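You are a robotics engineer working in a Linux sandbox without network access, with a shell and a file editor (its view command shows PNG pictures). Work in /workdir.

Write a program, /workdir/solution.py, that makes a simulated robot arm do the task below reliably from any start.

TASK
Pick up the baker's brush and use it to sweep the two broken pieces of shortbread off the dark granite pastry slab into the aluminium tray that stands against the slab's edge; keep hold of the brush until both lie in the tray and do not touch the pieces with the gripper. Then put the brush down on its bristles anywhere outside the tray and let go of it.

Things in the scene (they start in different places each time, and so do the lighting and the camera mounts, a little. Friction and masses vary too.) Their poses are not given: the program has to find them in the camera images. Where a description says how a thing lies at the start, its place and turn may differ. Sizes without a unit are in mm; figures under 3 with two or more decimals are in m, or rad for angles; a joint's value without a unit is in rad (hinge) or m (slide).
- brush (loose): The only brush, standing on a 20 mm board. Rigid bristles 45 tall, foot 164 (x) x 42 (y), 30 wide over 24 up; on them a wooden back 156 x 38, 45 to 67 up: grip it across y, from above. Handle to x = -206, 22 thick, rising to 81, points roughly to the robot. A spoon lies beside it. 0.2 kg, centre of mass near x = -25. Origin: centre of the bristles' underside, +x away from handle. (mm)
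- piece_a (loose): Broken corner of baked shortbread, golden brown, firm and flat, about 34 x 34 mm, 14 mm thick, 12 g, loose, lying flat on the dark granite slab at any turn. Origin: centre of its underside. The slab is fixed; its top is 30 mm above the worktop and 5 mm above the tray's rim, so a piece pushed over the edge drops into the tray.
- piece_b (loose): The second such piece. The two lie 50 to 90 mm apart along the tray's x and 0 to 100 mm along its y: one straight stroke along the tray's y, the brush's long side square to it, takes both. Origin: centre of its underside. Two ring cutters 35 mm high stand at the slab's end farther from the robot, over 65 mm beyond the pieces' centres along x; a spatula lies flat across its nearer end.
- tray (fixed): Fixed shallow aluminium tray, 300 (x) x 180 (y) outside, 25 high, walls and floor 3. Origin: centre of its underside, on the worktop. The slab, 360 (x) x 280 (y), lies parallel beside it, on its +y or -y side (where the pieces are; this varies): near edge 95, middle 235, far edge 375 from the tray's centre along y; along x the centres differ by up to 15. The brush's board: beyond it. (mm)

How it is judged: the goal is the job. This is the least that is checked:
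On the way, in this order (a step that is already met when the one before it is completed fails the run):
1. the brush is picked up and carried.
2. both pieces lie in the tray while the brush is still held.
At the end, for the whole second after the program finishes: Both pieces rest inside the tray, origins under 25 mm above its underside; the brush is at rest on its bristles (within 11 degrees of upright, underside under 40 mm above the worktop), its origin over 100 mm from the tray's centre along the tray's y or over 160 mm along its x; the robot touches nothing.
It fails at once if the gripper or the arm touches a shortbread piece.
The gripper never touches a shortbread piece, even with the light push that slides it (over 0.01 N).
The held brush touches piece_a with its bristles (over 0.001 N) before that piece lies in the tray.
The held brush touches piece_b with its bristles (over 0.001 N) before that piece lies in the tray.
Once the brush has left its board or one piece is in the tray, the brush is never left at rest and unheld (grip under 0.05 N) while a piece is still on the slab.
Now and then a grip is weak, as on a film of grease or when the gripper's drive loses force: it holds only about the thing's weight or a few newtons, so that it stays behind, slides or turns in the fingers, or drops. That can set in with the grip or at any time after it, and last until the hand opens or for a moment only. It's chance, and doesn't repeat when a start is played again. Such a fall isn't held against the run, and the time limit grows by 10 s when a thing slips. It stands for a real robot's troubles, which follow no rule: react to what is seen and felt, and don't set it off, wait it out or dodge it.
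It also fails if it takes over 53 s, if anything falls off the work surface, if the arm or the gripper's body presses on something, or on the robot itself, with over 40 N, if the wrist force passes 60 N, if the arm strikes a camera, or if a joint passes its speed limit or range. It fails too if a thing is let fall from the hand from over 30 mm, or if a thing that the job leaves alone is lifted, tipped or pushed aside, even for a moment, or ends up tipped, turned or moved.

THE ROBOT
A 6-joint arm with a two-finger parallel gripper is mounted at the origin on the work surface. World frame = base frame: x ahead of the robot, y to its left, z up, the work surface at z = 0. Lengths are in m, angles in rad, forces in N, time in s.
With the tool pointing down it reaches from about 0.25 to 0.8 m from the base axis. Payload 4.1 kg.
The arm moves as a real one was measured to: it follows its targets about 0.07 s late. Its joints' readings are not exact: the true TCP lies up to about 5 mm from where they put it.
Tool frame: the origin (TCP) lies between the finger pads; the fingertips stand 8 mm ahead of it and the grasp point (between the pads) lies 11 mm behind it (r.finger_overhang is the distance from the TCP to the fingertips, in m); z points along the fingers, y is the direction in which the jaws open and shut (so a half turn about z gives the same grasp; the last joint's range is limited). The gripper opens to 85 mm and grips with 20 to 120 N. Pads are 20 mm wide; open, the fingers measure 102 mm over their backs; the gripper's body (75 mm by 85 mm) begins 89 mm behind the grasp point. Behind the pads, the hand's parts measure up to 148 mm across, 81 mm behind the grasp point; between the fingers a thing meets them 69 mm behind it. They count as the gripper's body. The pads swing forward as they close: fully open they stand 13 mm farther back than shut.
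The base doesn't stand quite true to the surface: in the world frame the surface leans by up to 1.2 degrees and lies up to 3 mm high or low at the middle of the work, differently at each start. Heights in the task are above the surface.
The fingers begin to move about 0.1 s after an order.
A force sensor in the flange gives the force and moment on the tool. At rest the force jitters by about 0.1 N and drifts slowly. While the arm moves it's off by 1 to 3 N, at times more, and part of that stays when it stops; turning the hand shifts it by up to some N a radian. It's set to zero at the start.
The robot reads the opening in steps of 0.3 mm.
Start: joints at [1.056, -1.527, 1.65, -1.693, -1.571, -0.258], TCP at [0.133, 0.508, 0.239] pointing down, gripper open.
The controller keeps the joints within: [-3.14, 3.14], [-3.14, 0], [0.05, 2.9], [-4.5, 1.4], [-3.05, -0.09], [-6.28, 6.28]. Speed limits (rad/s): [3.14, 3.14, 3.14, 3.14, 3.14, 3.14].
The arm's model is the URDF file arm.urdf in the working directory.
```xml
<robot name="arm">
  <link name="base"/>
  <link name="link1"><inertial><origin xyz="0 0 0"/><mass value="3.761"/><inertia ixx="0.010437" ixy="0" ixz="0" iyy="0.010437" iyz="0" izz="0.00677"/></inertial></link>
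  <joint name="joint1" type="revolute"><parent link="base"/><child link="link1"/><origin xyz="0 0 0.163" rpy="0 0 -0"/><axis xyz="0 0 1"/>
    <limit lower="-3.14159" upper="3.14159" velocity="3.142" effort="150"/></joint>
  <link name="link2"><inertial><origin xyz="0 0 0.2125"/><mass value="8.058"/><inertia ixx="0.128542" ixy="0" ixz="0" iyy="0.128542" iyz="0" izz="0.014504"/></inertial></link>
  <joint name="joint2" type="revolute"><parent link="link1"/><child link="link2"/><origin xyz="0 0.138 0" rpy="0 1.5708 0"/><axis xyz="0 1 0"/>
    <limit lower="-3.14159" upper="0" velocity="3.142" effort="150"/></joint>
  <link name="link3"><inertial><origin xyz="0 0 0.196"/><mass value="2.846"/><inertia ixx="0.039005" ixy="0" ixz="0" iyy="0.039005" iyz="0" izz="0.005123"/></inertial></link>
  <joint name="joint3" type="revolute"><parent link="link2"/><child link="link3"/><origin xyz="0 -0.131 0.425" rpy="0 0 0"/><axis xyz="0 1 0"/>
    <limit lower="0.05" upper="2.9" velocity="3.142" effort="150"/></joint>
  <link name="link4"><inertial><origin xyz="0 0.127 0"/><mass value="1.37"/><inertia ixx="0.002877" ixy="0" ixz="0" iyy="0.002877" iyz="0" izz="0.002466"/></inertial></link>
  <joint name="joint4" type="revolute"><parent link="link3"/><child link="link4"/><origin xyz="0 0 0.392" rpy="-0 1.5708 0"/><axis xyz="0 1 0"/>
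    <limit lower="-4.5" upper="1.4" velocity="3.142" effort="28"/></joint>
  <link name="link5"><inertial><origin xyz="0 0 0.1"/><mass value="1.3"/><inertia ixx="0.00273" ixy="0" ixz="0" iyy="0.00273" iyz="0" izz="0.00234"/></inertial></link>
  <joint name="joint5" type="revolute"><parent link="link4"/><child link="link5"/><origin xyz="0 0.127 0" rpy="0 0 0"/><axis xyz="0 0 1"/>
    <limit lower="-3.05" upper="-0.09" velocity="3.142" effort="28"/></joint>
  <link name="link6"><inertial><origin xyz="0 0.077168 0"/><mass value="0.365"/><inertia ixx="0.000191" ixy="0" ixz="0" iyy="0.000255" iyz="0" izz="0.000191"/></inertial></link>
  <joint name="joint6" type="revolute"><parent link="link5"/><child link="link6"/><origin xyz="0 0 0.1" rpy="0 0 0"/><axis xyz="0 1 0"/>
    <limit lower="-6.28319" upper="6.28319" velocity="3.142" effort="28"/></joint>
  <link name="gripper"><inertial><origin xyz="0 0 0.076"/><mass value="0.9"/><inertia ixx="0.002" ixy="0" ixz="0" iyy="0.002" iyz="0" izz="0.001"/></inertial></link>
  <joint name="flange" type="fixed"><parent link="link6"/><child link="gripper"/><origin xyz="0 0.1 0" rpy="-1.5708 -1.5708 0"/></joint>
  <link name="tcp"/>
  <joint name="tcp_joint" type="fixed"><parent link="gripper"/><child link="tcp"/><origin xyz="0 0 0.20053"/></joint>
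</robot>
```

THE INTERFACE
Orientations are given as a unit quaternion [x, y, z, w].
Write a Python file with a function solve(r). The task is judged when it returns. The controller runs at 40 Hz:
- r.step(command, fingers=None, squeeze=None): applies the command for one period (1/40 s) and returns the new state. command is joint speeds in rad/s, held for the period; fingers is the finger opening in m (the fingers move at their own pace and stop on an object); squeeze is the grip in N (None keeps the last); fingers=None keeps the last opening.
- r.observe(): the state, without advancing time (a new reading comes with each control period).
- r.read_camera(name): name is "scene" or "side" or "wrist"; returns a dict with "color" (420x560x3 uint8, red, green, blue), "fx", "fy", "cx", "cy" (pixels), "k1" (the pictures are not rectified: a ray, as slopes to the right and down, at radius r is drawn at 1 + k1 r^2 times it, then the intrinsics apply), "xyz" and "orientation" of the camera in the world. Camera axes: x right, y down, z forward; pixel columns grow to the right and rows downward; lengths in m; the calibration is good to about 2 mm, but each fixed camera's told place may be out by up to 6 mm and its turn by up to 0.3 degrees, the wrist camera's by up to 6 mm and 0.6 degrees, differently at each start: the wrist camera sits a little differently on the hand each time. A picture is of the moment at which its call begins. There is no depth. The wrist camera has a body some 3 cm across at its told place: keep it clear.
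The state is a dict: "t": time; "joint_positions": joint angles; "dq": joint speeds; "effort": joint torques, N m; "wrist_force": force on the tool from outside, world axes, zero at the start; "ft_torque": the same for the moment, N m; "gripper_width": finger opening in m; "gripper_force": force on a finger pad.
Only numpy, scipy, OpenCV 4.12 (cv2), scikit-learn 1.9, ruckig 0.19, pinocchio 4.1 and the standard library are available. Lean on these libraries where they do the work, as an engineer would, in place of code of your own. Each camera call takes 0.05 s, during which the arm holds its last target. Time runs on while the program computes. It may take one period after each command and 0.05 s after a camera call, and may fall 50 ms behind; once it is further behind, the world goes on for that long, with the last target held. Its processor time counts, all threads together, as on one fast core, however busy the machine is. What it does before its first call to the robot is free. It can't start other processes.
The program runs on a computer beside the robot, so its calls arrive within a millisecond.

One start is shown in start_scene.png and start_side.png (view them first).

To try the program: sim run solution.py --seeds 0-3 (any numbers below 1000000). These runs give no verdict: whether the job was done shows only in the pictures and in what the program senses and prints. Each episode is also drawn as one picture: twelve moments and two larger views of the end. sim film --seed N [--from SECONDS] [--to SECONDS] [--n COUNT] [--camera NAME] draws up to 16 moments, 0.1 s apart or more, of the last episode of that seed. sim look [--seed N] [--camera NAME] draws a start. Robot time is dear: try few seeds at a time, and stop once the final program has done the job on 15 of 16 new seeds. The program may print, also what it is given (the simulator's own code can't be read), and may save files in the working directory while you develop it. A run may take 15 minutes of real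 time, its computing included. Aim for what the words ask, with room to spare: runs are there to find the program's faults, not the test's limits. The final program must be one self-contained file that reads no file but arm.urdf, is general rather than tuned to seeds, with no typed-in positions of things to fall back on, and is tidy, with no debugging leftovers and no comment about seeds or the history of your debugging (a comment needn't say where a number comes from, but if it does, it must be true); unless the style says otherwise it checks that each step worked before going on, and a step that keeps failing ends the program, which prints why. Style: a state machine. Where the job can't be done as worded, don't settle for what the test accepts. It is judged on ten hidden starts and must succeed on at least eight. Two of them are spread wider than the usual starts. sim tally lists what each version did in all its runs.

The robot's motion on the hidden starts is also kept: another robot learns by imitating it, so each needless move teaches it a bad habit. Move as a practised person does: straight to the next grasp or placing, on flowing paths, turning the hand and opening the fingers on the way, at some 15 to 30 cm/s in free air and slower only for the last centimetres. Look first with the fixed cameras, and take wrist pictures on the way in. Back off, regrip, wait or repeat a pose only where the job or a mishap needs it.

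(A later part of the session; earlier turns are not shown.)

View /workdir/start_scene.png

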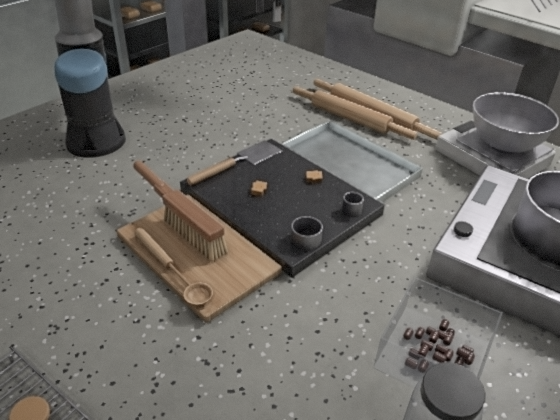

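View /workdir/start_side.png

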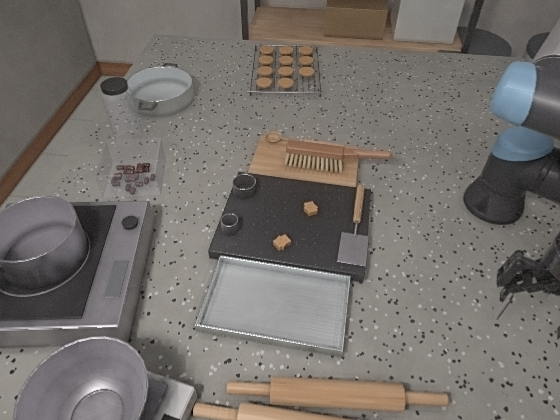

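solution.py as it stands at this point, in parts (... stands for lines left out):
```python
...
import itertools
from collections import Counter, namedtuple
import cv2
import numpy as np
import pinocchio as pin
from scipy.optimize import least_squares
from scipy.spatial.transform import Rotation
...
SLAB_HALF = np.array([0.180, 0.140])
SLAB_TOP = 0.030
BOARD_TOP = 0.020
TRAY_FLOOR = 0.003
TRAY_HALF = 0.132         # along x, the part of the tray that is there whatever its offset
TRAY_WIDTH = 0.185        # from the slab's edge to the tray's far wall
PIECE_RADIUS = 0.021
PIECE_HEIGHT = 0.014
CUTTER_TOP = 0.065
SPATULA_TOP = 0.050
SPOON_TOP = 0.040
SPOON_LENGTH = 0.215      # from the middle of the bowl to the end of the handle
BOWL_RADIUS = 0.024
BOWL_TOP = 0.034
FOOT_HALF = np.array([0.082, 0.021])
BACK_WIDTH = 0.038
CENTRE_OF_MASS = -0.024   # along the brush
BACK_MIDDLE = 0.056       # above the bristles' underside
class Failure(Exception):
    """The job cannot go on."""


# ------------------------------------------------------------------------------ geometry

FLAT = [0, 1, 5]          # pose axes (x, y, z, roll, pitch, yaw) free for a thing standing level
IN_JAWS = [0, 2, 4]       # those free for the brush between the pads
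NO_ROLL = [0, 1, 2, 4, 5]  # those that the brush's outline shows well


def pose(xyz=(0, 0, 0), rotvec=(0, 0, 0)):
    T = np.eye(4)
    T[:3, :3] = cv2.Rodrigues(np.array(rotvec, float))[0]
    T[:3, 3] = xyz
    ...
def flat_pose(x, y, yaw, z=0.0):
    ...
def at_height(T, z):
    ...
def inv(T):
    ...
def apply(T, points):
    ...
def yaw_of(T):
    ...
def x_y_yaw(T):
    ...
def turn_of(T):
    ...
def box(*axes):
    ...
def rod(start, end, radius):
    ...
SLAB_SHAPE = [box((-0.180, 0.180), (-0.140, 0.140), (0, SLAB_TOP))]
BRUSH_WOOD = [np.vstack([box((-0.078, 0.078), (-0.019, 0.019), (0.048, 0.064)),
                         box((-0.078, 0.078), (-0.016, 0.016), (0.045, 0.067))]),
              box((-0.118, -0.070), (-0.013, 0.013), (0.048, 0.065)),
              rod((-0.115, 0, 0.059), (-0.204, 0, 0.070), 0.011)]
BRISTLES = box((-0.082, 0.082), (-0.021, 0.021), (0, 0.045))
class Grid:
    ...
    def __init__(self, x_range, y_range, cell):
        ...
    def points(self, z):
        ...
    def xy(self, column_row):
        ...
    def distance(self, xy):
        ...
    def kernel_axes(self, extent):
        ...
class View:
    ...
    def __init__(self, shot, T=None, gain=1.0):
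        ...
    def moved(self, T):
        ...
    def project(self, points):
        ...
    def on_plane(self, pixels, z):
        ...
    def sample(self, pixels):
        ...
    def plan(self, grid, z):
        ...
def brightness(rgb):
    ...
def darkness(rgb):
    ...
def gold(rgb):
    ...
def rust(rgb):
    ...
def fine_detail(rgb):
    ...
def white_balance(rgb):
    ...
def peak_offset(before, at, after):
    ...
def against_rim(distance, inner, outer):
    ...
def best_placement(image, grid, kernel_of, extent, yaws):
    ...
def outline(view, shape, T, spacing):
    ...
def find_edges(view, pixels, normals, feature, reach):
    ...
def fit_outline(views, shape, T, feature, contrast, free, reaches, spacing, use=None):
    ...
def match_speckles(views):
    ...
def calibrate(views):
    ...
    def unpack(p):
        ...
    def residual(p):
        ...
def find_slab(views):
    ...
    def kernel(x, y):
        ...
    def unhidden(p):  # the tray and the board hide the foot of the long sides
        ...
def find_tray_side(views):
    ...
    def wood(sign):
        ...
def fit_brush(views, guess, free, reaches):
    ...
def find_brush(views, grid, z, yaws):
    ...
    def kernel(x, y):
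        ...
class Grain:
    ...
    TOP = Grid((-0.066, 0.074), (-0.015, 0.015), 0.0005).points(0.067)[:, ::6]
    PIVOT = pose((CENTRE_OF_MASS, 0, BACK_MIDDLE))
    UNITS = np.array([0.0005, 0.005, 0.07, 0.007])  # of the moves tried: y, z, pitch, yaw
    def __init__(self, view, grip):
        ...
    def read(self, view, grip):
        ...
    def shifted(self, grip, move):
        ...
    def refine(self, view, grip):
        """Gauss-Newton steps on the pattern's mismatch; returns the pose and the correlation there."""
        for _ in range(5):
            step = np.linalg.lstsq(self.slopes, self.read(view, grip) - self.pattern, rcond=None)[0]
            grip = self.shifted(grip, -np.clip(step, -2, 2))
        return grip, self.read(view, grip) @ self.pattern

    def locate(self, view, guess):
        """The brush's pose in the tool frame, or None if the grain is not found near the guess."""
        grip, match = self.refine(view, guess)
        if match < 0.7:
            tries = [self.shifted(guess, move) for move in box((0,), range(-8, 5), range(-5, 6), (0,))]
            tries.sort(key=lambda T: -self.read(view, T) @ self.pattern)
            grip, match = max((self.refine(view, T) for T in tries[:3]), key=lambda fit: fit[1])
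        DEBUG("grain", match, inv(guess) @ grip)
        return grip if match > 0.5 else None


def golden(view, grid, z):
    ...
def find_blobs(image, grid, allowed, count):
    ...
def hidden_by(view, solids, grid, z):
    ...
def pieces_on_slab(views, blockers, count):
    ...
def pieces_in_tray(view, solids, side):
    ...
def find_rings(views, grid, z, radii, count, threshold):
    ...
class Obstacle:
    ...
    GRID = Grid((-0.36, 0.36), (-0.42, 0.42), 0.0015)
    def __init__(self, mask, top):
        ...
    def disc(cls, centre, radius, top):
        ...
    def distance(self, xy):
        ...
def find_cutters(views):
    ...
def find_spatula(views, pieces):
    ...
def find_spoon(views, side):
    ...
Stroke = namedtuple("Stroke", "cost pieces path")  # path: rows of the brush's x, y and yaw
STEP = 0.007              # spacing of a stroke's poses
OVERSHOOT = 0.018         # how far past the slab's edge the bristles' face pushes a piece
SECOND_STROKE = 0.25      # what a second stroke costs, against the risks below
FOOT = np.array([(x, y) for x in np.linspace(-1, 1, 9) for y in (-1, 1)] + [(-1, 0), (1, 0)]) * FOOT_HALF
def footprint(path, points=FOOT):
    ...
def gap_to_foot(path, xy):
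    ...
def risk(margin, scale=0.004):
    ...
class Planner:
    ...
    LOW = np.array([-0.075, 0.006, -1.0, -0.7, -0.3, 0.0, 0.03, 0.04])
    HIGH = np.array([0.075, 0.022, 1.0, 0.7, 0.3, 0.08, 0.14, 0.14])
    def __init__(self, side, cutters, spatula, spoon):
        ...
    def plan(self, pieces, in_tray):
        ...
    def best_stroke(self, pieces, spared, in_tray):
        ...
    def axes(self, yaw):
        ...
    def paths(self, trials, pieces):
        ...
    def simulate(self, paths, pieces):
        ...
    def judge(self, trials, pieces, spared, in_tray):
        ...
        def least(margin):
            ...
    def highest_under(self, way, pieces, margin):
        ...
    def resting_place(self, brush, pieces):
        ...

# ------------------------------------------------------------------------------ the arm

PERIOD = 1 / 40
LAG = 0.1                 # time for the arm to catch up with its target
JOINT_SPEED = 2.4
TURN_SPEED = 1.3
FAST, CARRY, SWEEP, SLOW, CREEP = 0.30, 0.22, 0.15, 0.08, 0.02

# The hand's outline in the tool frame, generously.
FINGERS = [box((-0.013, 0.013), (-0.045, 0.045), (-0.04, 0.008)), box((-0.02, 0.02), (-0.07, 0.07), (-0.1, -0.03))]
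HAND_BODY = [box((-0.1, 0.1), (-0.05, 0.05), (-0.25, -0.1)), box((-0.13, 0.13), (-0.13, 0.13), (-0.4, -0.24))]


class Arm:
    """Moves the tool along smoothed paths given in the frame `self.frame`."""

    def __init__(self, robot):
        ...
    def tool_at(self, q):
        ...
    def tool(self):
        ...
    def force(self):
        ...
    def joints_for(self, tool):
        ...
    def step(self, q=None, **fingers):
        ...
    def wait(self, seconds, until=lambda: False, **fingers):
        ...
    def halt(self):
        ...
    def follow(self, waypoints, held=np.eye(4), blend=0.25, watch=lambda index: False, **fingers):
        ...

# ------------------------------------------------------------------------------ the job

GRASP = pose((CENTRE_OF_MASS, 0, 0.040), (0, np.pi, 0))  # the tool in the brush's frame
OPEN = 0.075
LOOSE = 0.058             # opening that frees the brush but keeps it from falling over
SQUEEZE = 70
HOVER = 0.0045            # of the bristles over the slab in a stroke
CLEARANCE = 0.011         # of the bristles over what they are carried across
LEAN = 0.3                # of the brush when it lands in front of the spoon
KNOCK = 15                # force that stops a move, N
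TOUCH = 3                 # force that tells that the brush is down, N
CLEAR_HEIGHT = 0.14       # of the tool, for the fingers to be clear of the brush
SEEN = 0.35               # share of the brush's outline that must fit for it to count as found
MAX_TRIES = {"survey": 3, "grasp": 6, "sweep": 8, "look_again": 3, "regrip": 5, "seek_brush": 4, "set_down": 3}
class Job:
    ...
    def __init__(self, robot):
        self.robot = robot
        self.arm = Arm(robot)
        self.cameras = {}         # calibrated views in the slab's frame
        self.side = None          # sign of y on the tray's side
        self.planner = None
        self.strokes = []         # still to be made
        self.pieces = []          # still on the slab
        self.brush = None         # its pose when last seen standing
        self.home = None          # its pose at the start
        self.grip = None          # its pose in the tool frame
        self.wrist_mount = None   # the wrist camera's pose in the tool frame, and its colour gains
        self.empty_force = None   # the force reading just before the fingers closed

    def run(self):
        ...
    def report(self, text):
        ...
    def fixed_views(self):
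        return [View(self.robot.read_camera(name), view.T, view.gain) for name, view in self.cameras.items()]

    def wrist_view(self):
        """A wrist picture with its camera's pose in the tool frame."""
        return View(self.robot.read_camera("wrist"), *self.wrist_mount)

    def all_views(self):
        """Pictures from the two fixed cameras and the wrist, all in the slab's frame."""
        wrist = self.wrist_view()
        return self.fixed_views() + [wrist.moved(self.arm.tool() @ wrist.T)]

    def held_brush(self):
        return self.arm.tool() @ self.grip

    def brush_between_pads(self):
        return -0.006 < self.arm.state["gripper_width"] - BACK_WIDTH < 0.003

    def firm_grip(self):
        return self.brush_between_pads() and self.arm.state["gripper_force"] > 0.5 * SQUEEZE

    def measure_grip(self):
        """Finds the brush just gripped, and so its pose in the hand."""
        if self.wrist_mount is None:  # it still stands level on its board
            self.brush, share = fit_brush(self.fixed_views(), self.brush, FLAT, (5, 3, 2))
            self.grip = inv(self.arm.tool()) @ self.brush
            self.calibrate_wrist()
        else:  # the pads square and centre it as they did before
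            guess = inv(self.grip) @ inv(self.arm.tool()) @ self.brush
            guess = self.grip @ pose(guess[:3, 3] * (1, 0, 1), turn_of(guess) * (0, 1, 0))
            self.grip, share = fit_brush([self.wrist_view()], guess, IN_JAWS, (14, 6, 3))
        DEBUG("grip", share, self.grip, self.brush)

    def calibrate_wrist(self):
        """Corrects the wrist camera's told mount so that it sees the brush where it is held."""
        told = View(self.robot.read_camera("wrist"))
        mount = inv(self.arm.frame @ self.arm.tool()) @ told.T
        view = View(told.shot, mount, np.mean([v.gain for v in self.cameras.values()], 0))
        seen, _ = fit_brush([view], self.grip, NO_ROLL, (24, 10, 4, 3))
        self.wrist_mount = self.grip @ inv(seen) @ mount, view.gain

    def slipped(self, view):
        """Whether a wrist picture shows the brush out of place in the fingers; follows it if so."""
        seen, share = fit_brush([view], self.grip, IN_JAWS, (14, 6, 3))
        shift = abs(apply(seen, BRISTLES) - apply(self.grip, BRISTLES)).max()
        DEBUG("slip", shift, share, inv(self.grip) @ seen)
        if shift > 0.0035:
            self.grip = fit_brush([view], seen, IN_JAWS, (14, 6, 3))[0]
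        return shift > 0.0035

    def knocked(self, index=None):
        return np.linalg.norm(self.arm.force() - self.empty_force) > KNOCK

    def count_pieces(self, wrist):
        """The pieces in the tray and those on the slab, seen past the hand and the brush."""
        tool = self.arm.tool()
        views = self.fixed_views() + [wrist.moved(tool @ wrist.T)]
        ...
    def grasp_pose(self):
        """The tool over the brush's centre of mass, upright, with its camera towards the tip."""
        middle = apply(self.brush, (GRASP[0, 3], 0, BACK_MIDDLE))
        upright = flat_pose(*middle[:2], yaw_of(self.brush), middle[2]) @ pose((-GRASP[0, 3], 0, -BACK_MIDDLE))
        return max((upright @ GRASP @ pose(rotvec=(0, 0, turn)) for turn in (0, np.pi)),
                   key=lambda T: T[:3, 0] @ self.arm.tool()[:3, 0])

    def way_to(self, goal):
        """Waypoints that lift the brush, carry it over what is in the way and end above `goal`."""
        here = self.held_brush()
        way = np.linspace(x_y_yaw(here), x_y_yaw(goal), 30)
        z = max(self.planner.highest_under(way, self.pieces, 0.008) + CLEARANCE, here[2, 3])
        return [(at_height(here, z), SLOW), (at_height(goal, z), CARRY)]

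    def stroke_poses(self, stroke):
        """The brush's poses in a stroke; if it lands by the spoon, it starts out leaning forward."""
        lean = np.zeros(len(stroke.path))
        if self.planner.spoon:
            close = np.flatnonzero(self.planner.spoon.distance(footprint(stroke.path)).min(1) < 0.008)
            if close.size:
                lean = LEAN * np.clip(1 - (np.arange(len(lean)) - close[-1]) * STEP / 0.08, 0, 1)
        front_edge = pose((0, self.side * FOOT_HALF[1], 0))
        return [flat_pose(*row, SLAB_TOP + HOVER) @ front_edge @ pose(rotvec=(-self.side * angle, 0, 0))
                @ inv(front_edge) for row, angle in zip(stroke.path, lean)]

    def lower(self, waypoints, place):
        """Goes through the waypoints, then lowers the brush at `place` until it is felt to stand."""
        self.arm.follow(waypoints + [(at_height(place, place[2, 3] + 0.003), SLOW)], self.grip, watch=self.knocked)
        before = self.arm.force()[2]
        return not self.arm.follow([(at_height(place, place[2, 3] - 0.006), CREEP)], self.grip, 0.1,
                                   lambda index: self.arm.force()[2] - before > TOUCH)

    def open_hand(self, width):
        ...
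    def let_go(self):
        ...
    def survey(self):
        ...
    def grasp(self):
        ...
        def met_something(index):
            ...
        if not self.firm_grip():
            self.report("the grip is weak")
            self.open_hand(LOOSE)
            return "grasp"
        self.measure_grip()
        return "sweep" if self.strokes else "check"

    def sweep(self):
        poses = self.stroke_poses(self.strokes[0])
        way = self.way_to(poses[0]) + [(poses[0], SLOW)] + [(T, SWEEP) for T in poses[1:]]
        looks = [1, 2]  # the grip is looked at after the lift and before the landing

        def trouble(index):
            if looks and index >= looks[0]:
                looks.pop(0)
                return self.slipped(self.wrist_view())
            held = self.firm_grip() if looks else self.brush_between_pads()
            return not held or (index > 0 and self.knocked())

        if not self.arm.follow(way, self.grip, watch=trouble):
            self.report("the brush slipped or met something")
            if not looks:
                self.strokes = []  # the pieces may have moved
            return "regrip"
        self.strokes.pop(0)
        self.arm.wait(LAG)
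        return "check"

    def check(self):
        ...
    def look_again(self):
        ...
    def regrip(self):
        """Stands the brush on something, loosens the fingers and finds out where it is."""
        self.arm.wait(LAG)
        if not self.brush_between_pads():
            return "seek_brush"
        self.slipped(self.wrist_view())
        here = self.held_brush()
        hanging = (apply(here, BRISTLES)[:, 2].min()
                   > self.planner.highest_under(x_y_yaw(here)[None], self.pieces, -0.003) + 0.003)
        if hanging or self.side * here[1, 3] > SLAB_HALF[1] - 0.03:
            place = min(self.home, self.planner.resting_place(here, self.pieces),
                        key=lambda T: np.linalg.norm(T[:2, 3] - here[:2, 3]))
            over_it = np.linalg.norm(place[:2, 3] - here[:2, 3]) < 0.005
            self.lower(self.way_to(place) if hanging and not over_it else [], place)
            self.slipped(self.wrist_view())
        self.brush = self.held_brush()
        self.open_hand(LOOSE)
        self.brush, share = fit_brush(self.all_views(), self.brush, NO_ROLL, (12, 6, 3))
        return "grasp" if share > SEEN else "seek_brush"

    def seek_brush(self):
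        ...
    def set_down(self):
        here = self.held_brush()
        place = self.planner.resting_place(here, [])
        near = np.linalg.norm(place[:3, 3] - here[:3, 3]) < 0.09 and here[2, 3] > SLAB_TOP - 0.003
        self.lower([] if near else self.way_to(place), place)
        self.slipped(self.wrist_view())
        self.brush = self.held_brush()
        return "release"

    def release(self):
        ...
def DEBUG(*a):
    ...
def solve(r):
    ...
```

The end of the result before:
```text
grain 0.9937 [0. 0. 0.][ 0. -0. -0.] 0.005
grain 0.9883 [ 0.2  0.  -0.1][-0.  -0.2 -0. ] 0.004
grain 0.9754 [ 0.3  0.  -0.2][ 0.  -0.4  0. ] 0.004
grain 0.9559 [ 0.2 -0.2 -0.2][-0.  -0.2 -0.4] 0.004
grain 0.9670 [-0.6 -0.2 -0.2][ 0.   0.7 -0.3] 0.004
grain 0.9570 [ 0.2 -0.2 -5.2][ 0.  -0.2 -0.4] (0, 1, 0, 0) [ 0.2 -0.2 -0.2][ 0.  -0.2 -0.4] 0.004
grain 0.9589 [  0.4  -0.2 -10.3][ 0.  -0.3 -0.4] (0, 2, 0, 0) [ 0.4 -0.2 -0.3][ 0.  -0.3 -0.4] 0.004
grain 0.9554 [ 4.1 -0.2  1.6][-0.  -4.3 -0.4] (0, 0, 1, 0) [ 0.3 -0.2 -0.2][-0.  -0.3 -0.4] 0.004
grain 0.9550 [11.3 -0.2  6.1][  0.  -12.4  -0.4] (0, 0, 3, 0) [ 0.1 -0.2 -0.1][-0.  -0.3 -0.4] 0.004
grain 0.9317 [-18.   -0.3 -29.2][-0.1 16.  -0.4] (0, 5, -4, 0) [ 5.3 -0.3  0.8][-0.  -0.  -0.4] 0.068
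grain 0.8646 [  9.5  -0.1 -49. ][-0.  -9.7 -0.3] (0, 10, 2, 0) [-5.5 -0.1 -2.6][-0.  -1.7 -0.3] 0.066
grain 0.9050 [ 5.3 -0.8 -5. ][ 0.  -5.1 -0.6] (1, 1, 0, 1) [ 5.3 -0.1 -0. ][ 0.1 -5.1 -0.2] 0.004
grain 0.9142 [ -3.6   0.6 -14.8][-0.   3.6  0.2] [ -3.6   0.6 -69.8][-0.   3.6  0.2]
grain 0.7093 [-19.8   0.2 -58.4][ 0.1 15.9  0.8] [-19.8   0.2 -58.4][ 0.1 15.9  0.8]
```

```bash
cd /workdir/dev; python - <<'E'
s=open('part_a.py').read()
s=s.replace("for _ in range(5):\n            step = np.linalg.lstsq","for _ in range(8):\n            step = np.linalg.lstsq").replace("if match < 0.7:","if match < 0.85:")
s=s.replace('''grip, match = max((self.refine(view, T) for T in tries[:3]), key=lambda fit: fit[1])''','''grip, match = max([(grip, match)] + [self.refine(view, T) for T in tries[:3]], key=lambda fit: fit[1])''')
s=s.replace('''IN_JAWS = [0, 2, 4]       # those free for the brush between the pads
''','')
open('part_a.py','w').write(s)

s=open('part_b.py').read()
def cut(a,b,new):
    global s
    i=s.index(a); j=s.index(b,i); s=s[:i]+new+s[j:]
cut('    def all_views','    def held_brush','')
cut('    def measure_grip','    def knocked','''    def measure_grip(self):
        """Finds the brush just gripped, and so its pose in the hand."""
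        first = self.grain is None  # then it still stands level on its board
        self.brush, share = fit_brush(self.fixed_views(), self.brush, FLAT if first else NO_ROLL, (5, 3, 2))
        self.grip = inv(self.arm.tool()) @ self.brush
        if first:
            self.learn_grain()
        else:
            self.slipped(self.wrist_view(), 0)
        DEBUG("grip", share, self.grip, self.brush)

    def learn_grain(self):
        """Corrects the wrist camera's told mount to see the brush where it is held, and notes its grain."""
        told = View(self.robot.read_camera("wrist"))
        view = told.moved(inv(self.arm.frame @ self.arm.tool()) @ told.T)
        seen, _ = fit_brush([view], self.grip, [0, 1, 2, 5], (24, 10, 4, 3))
        self.wrist_mount = self.grip @ inv(seen) @ view.T
        self.grain = Grain(view.moved(self.wrist_mount), self.grip)
        DEBUG("mount", inv(self.grip) @ seen)

    def slipped(self, view, tolerance=0.004):
        """Whether a wrist picture shows the brush out of place in the fingers; follows it if so."""
        seen = self.grain.locate(view, self.grip)
        if seen is None:
            return True
        moved = abs(apply(seen, BRISTLES) - apply(self.grip, BRISTLES)).max() > tolerance
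        if moved:
            self.grip = seen
        return moved

''')
s=s.replace('*self.wrist_mount)','self.wrist_mount)').replace("in the tool frame, and its colour gains\n","in the tool frame\n        self.grain = None\n")
s=s.replace("fit_brush(self.all_views(), self.brush, NO_ROLL, (12, 6, 3))","fit_brush(self.fixed_views(), self.brush, NO_ROLL, (8, 5, 3, 2))")
cut('    def way_to','    def stroke_poses','''    def way_to(self, goal, apex=0.0):
        """Waypoints that lift the brush and carry it in an arc, over what is in the way, to above `goal`."""
        here = self.held_brush()
        line = np.linspace(x_y_yaw(here), x_y_yaw(goal), 30)
        z = max(self.planner.highest_under(line, self.pieces, 0.008) + CLEARANCE, here[2, 3])
        way = [(at_height(here, z), SWEEP)]
        for angle in np.linspace(0, np.pi, 17)[1:]:
            s = (1 - np.cos(angle)) / 2
            T = here @ pose(rotvec=s * turn_of(inv(here) @ goal))
            T[:3, 3] = *((1 - s) * here[:2, 3] + s * goal[:2, 3]), z + max(apex - z, 0) * abs(np.sin(angle)) ** 0.7
            way.append((T, CARRY if 0.05 < s < 0.95 else SWEEP))
        return way

''')
cut('    def sweep','        if not self.arm.follow(way, self.grip, watch=trouble)','''    def sweep(self):
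        """Carries the brush behind the pieces and makes the next stroke, all in one move."""
        poses = self.stroke_poses(self.strokes[0])
        on_board = self.held_brush()[2, 3] < SLAB_TOP - 0.005
        carry = self.way_to(poses[0], BOARD_TOP + LIFT if on_board else 0)
        way = carry + [(poses[0], SLOW)] + [(T, SWEEP) for T in poses[1:]]
        looks = [1, len(carry) - 1]  # the grip is looked at after the lift and before the landing

        def trouble(index):
            if looks and index >= looks[0]:
                looks.pop(0)
                return self.slipped(self.wrist_view())
            held = self.firm_grip() if looks else self.brush_between_pads()
            return not held or (index > 0 and self.knocked())

''')
s=s.replace("HOVER = 0.0045 ","LIFT = 0.06               # of the brush off its board\nHOVER = 0.0055 ")
s=s.replace("place[2, 3] + 0.003), SLOW)]","place[2, 3] + 0.004), SWEEP)]")
s=s.replace("0.30, 0.22, 0.15, 0.08, 0.02","0.30, 0.22, 0.15, 0.09, 0.02")
s=s.replace('''        self.lower([] if near else self.way_to(place), place)
''','''        self.lower([] if near else self.way_to(place), place)
        DEBUG("touch", self.held_brush())
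''')
open('part_b.py','w').write(s)
E
cat part_a.py part_b.py > ../solution.py; cd ..; for s in 3 4 12 44; do sim run dev/wrap.py --seeds $s; done
```

```text
seed 3: ran (11.22 s, 0.67 s of it while the program computed)
  peaks (forces smoothed over 0.04 s; joint_speed as a share of its limit): {'wrist_N': 13.13, 'joint_speed': 0.44}
  printed:
        3.57 mount [-0.4  1.1 -1.7][ 0.  -0.   0.8]
        3.57 grip 0.7209 [23.   1.6 40.7][180.    0.3   0.1] [-18.1 239.3  20. ][ 0.   0.  -2.3]
        3.97 grain 0.9874 [-0.6  0.  -0. ][-0.   0.6 -0. ]
        4.74 grain 0.9773 [-0.2 -0.   0. ][ 0.   0.2 -0. ]
        7.54 grain 0.9541 [-1.7 -0.1 -0.1][ 0.   1.7 -0.4]
        7.64 count [array([ -44.6, -196.5,  -82.6, -198.7]), array([], dtype=float64), array([ -43.7, -199.4])]
      7.5 s: 2 in the tray, 0 on the slab
        8.59 touch [-29.8 -90.1  29.1][-0. -0.  0.]
        8.64 grain 0.9719 [-1.  -0.1 -0.5][ 0.   1.  -0.4]
        9.77 final 0.8293 [-33.6 -86.2  30.9][-0.   0.5 -0.4]
      9.7 s: both pieces are in the tray and the brush stands on the slab
    states survey@0.0 grasp@0.8 sweep@3.6 check@7.5 set_down@7.6 release@8.6
    log 215670536
seed 3 drawn, picture: /workdir/pics/film_53_3.png
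1 run
seed 4: ran (11.04 s, 0.72 s of it while the program computed)
  peaks (forces smoothed over 0.04 s; joint_speed as a share of its limit): {'wrist_N': 9.51, 'joint_speed': 0.44}
  printed:
        3.52 mount [  4.3   6.7 -16.1][-0.   0.   1.1]
        3.52 grip 0.7286 [24.1  5.5 40.7][179.9  -0.6   0.1] [  3.8 231.4  20. ][0.  0.  5.6]
        3.92 grain 0.9715 [ 0.1  0.  -0.1][ 0.  -0.1  0. ]
        4.69 grain 0.9161 [-0.2  0.   0.5][ 0.   0.2 -0. ]
        7.37 grain 0.9323 [ 0.8 -0.6 -3.7][ 0.1 -0.4 -1.1]
        7.47 count [array([  81.9, -199.4,  -45.9, -212. ]), array([], dtype=float64), array([  85.4, -210.2])]
      7.3 s: 2 in the tray, 0 on the slab
        8.44 touch [ -4.9 -90.   29.4][-0. -0.  0.]
        8.49 grain 0.9329 [-0.4 -0.   0.3][0.  0.4 0. ]
        9.59 final 0.8280 [ -7.8 -87.6  29.6][ 0.   0.4 -0.4]
      9.5 s: both pieces are in the tray and the brush stands on the slab
    states survey@0.0 grasp@0.8 sweep@3.5 check@7.3 set_down@7.5 release@8.5
    log 215695721
seed 4 drawn, picture: /workdir/pics/film_54_4.png
1 run
seed 12: ran (10.77 s, 0.42 s of it while the program computed)
  peaks (forces smoothed over 0.04 s; joint_speed as a share of its limit): {'wrist_N': 16.04, 'joint_speed': 0.25}
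  printed:
        3.59 mount [0.4 2.4 1.8][-0.  -0.   0.6]
        3.59 grip 0.7150 [24.7  2.4 40.7][180.   -0.    0.1] [ 32.9 277.9  20. ][ 0.   0.  -4.1]
        3.99 grain 0.9666 [ 0.3  0.  -0.2][ 0.  -0.3  0. ]
        4.84 grain 0.9182 [ 1.   0.  -0.1][-0. -1. -0.]
        7.12 grain 0.9267 [ 0.9 -0.1 -0.9][-0.  -0.9 -0.3]
        7.22 count [array([  56.8, -199.1,  -34.6, -176. ]), array([], dtype=float64), array([  62.4, -203.7,  -17.3, -181.1])]
      7.1 s: 2 in the tray, 0 on the slab
        8.14 touch [  0.4 -90.1  29.8][-0.  -0.1  0. ]
        8.19 grain 0.9358 [ 1.  -0.1 -0.7][-0.  -1.  -0.3]
        9.32 final 0.8505 [ -6.8 -87.4  31.5][-0.   0.4 -0.2]
      9.2 s: both pieces are in the tray and the brush stands on the slab
    states survey@0.0 grasp@0.5 sweep@3.6 check@7.1 set_down@7.2 release@8.2
    log 215718063
seed 12 drawn, picture: /workdir/pics/film_55_12.png
1 run
seed 44: ran (15.26 s, 0.76 s of it while the program computed)
  peaks (forces smoothed over 0.04 s; joint_speed as a share of its limit): {'wrist_N': 10.98, 'joint_speed': 0.44}
  printed:
        3.76 mount [-8.5 10.4 -5.5][0.  0.  0.9]
        3.76 grip 0.7399 [25.9  5.8 40.7][180.   -0.    0.1] [ 23.6 228.2  20. ][ 0.   0.  10.4]
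        4.18 grain 0.9907 [ 0.6  0.  -0.1][ 0.  -0.6 -0. ]
        5.51 grain 0.8848 [ 0.3 -0.   0.8][-0.  -0.3 -0.3]
        7.76 grain 0.9681 [ 0.4 -0.  -0.1][-0.  -0.4 -0.4]
        7.86 count [array([-104.8, -199.2]), array([], dtype=float64), array([], dtype=float64)]
      7.7 s: 1 in the tray, 1 on the slab
        8.18 grain 0.9698 [ 0.2 -0.  -0.1][-0.  -0.2 -0.4]
        9.48 grain 0.9602 [ 0.4 -0.   0.4][-0.  -0.4 -0.4]
        11.66 grain 0.9707 [ 0.2 -0.2  0.1][-0.  -0.2 -0.6]
        11.76 count [array([-107.7, -197.5,  -58.8, -198.2]), array([-108.8, -187.1]), array([], dtype=float64)]
     11.6 s: 2 in the tray, 0 on the slab
        12.63 touch [  0.2 -90.1  30. ][-0. -0.  0.]
        12.68 grain 0.9679 [-0.  -0.1 -0.3][-0.   0.  -0.6]
        13.81 final 0.8883 [ -5.4 -87.9  30.1][-0.   0.6 -0.5]
     13.7 s: both pieces are in the tray and the brush stands on the slab
    states survey@0.0 grasp@0.9 sweep@3.8 check@7.7 sweep@7.9 check@11.6 set_down@11.8 release@12.7
    log 215746079
seed 44 drawn, picture: /workdir/pics/film_56_44.png
1 run
```

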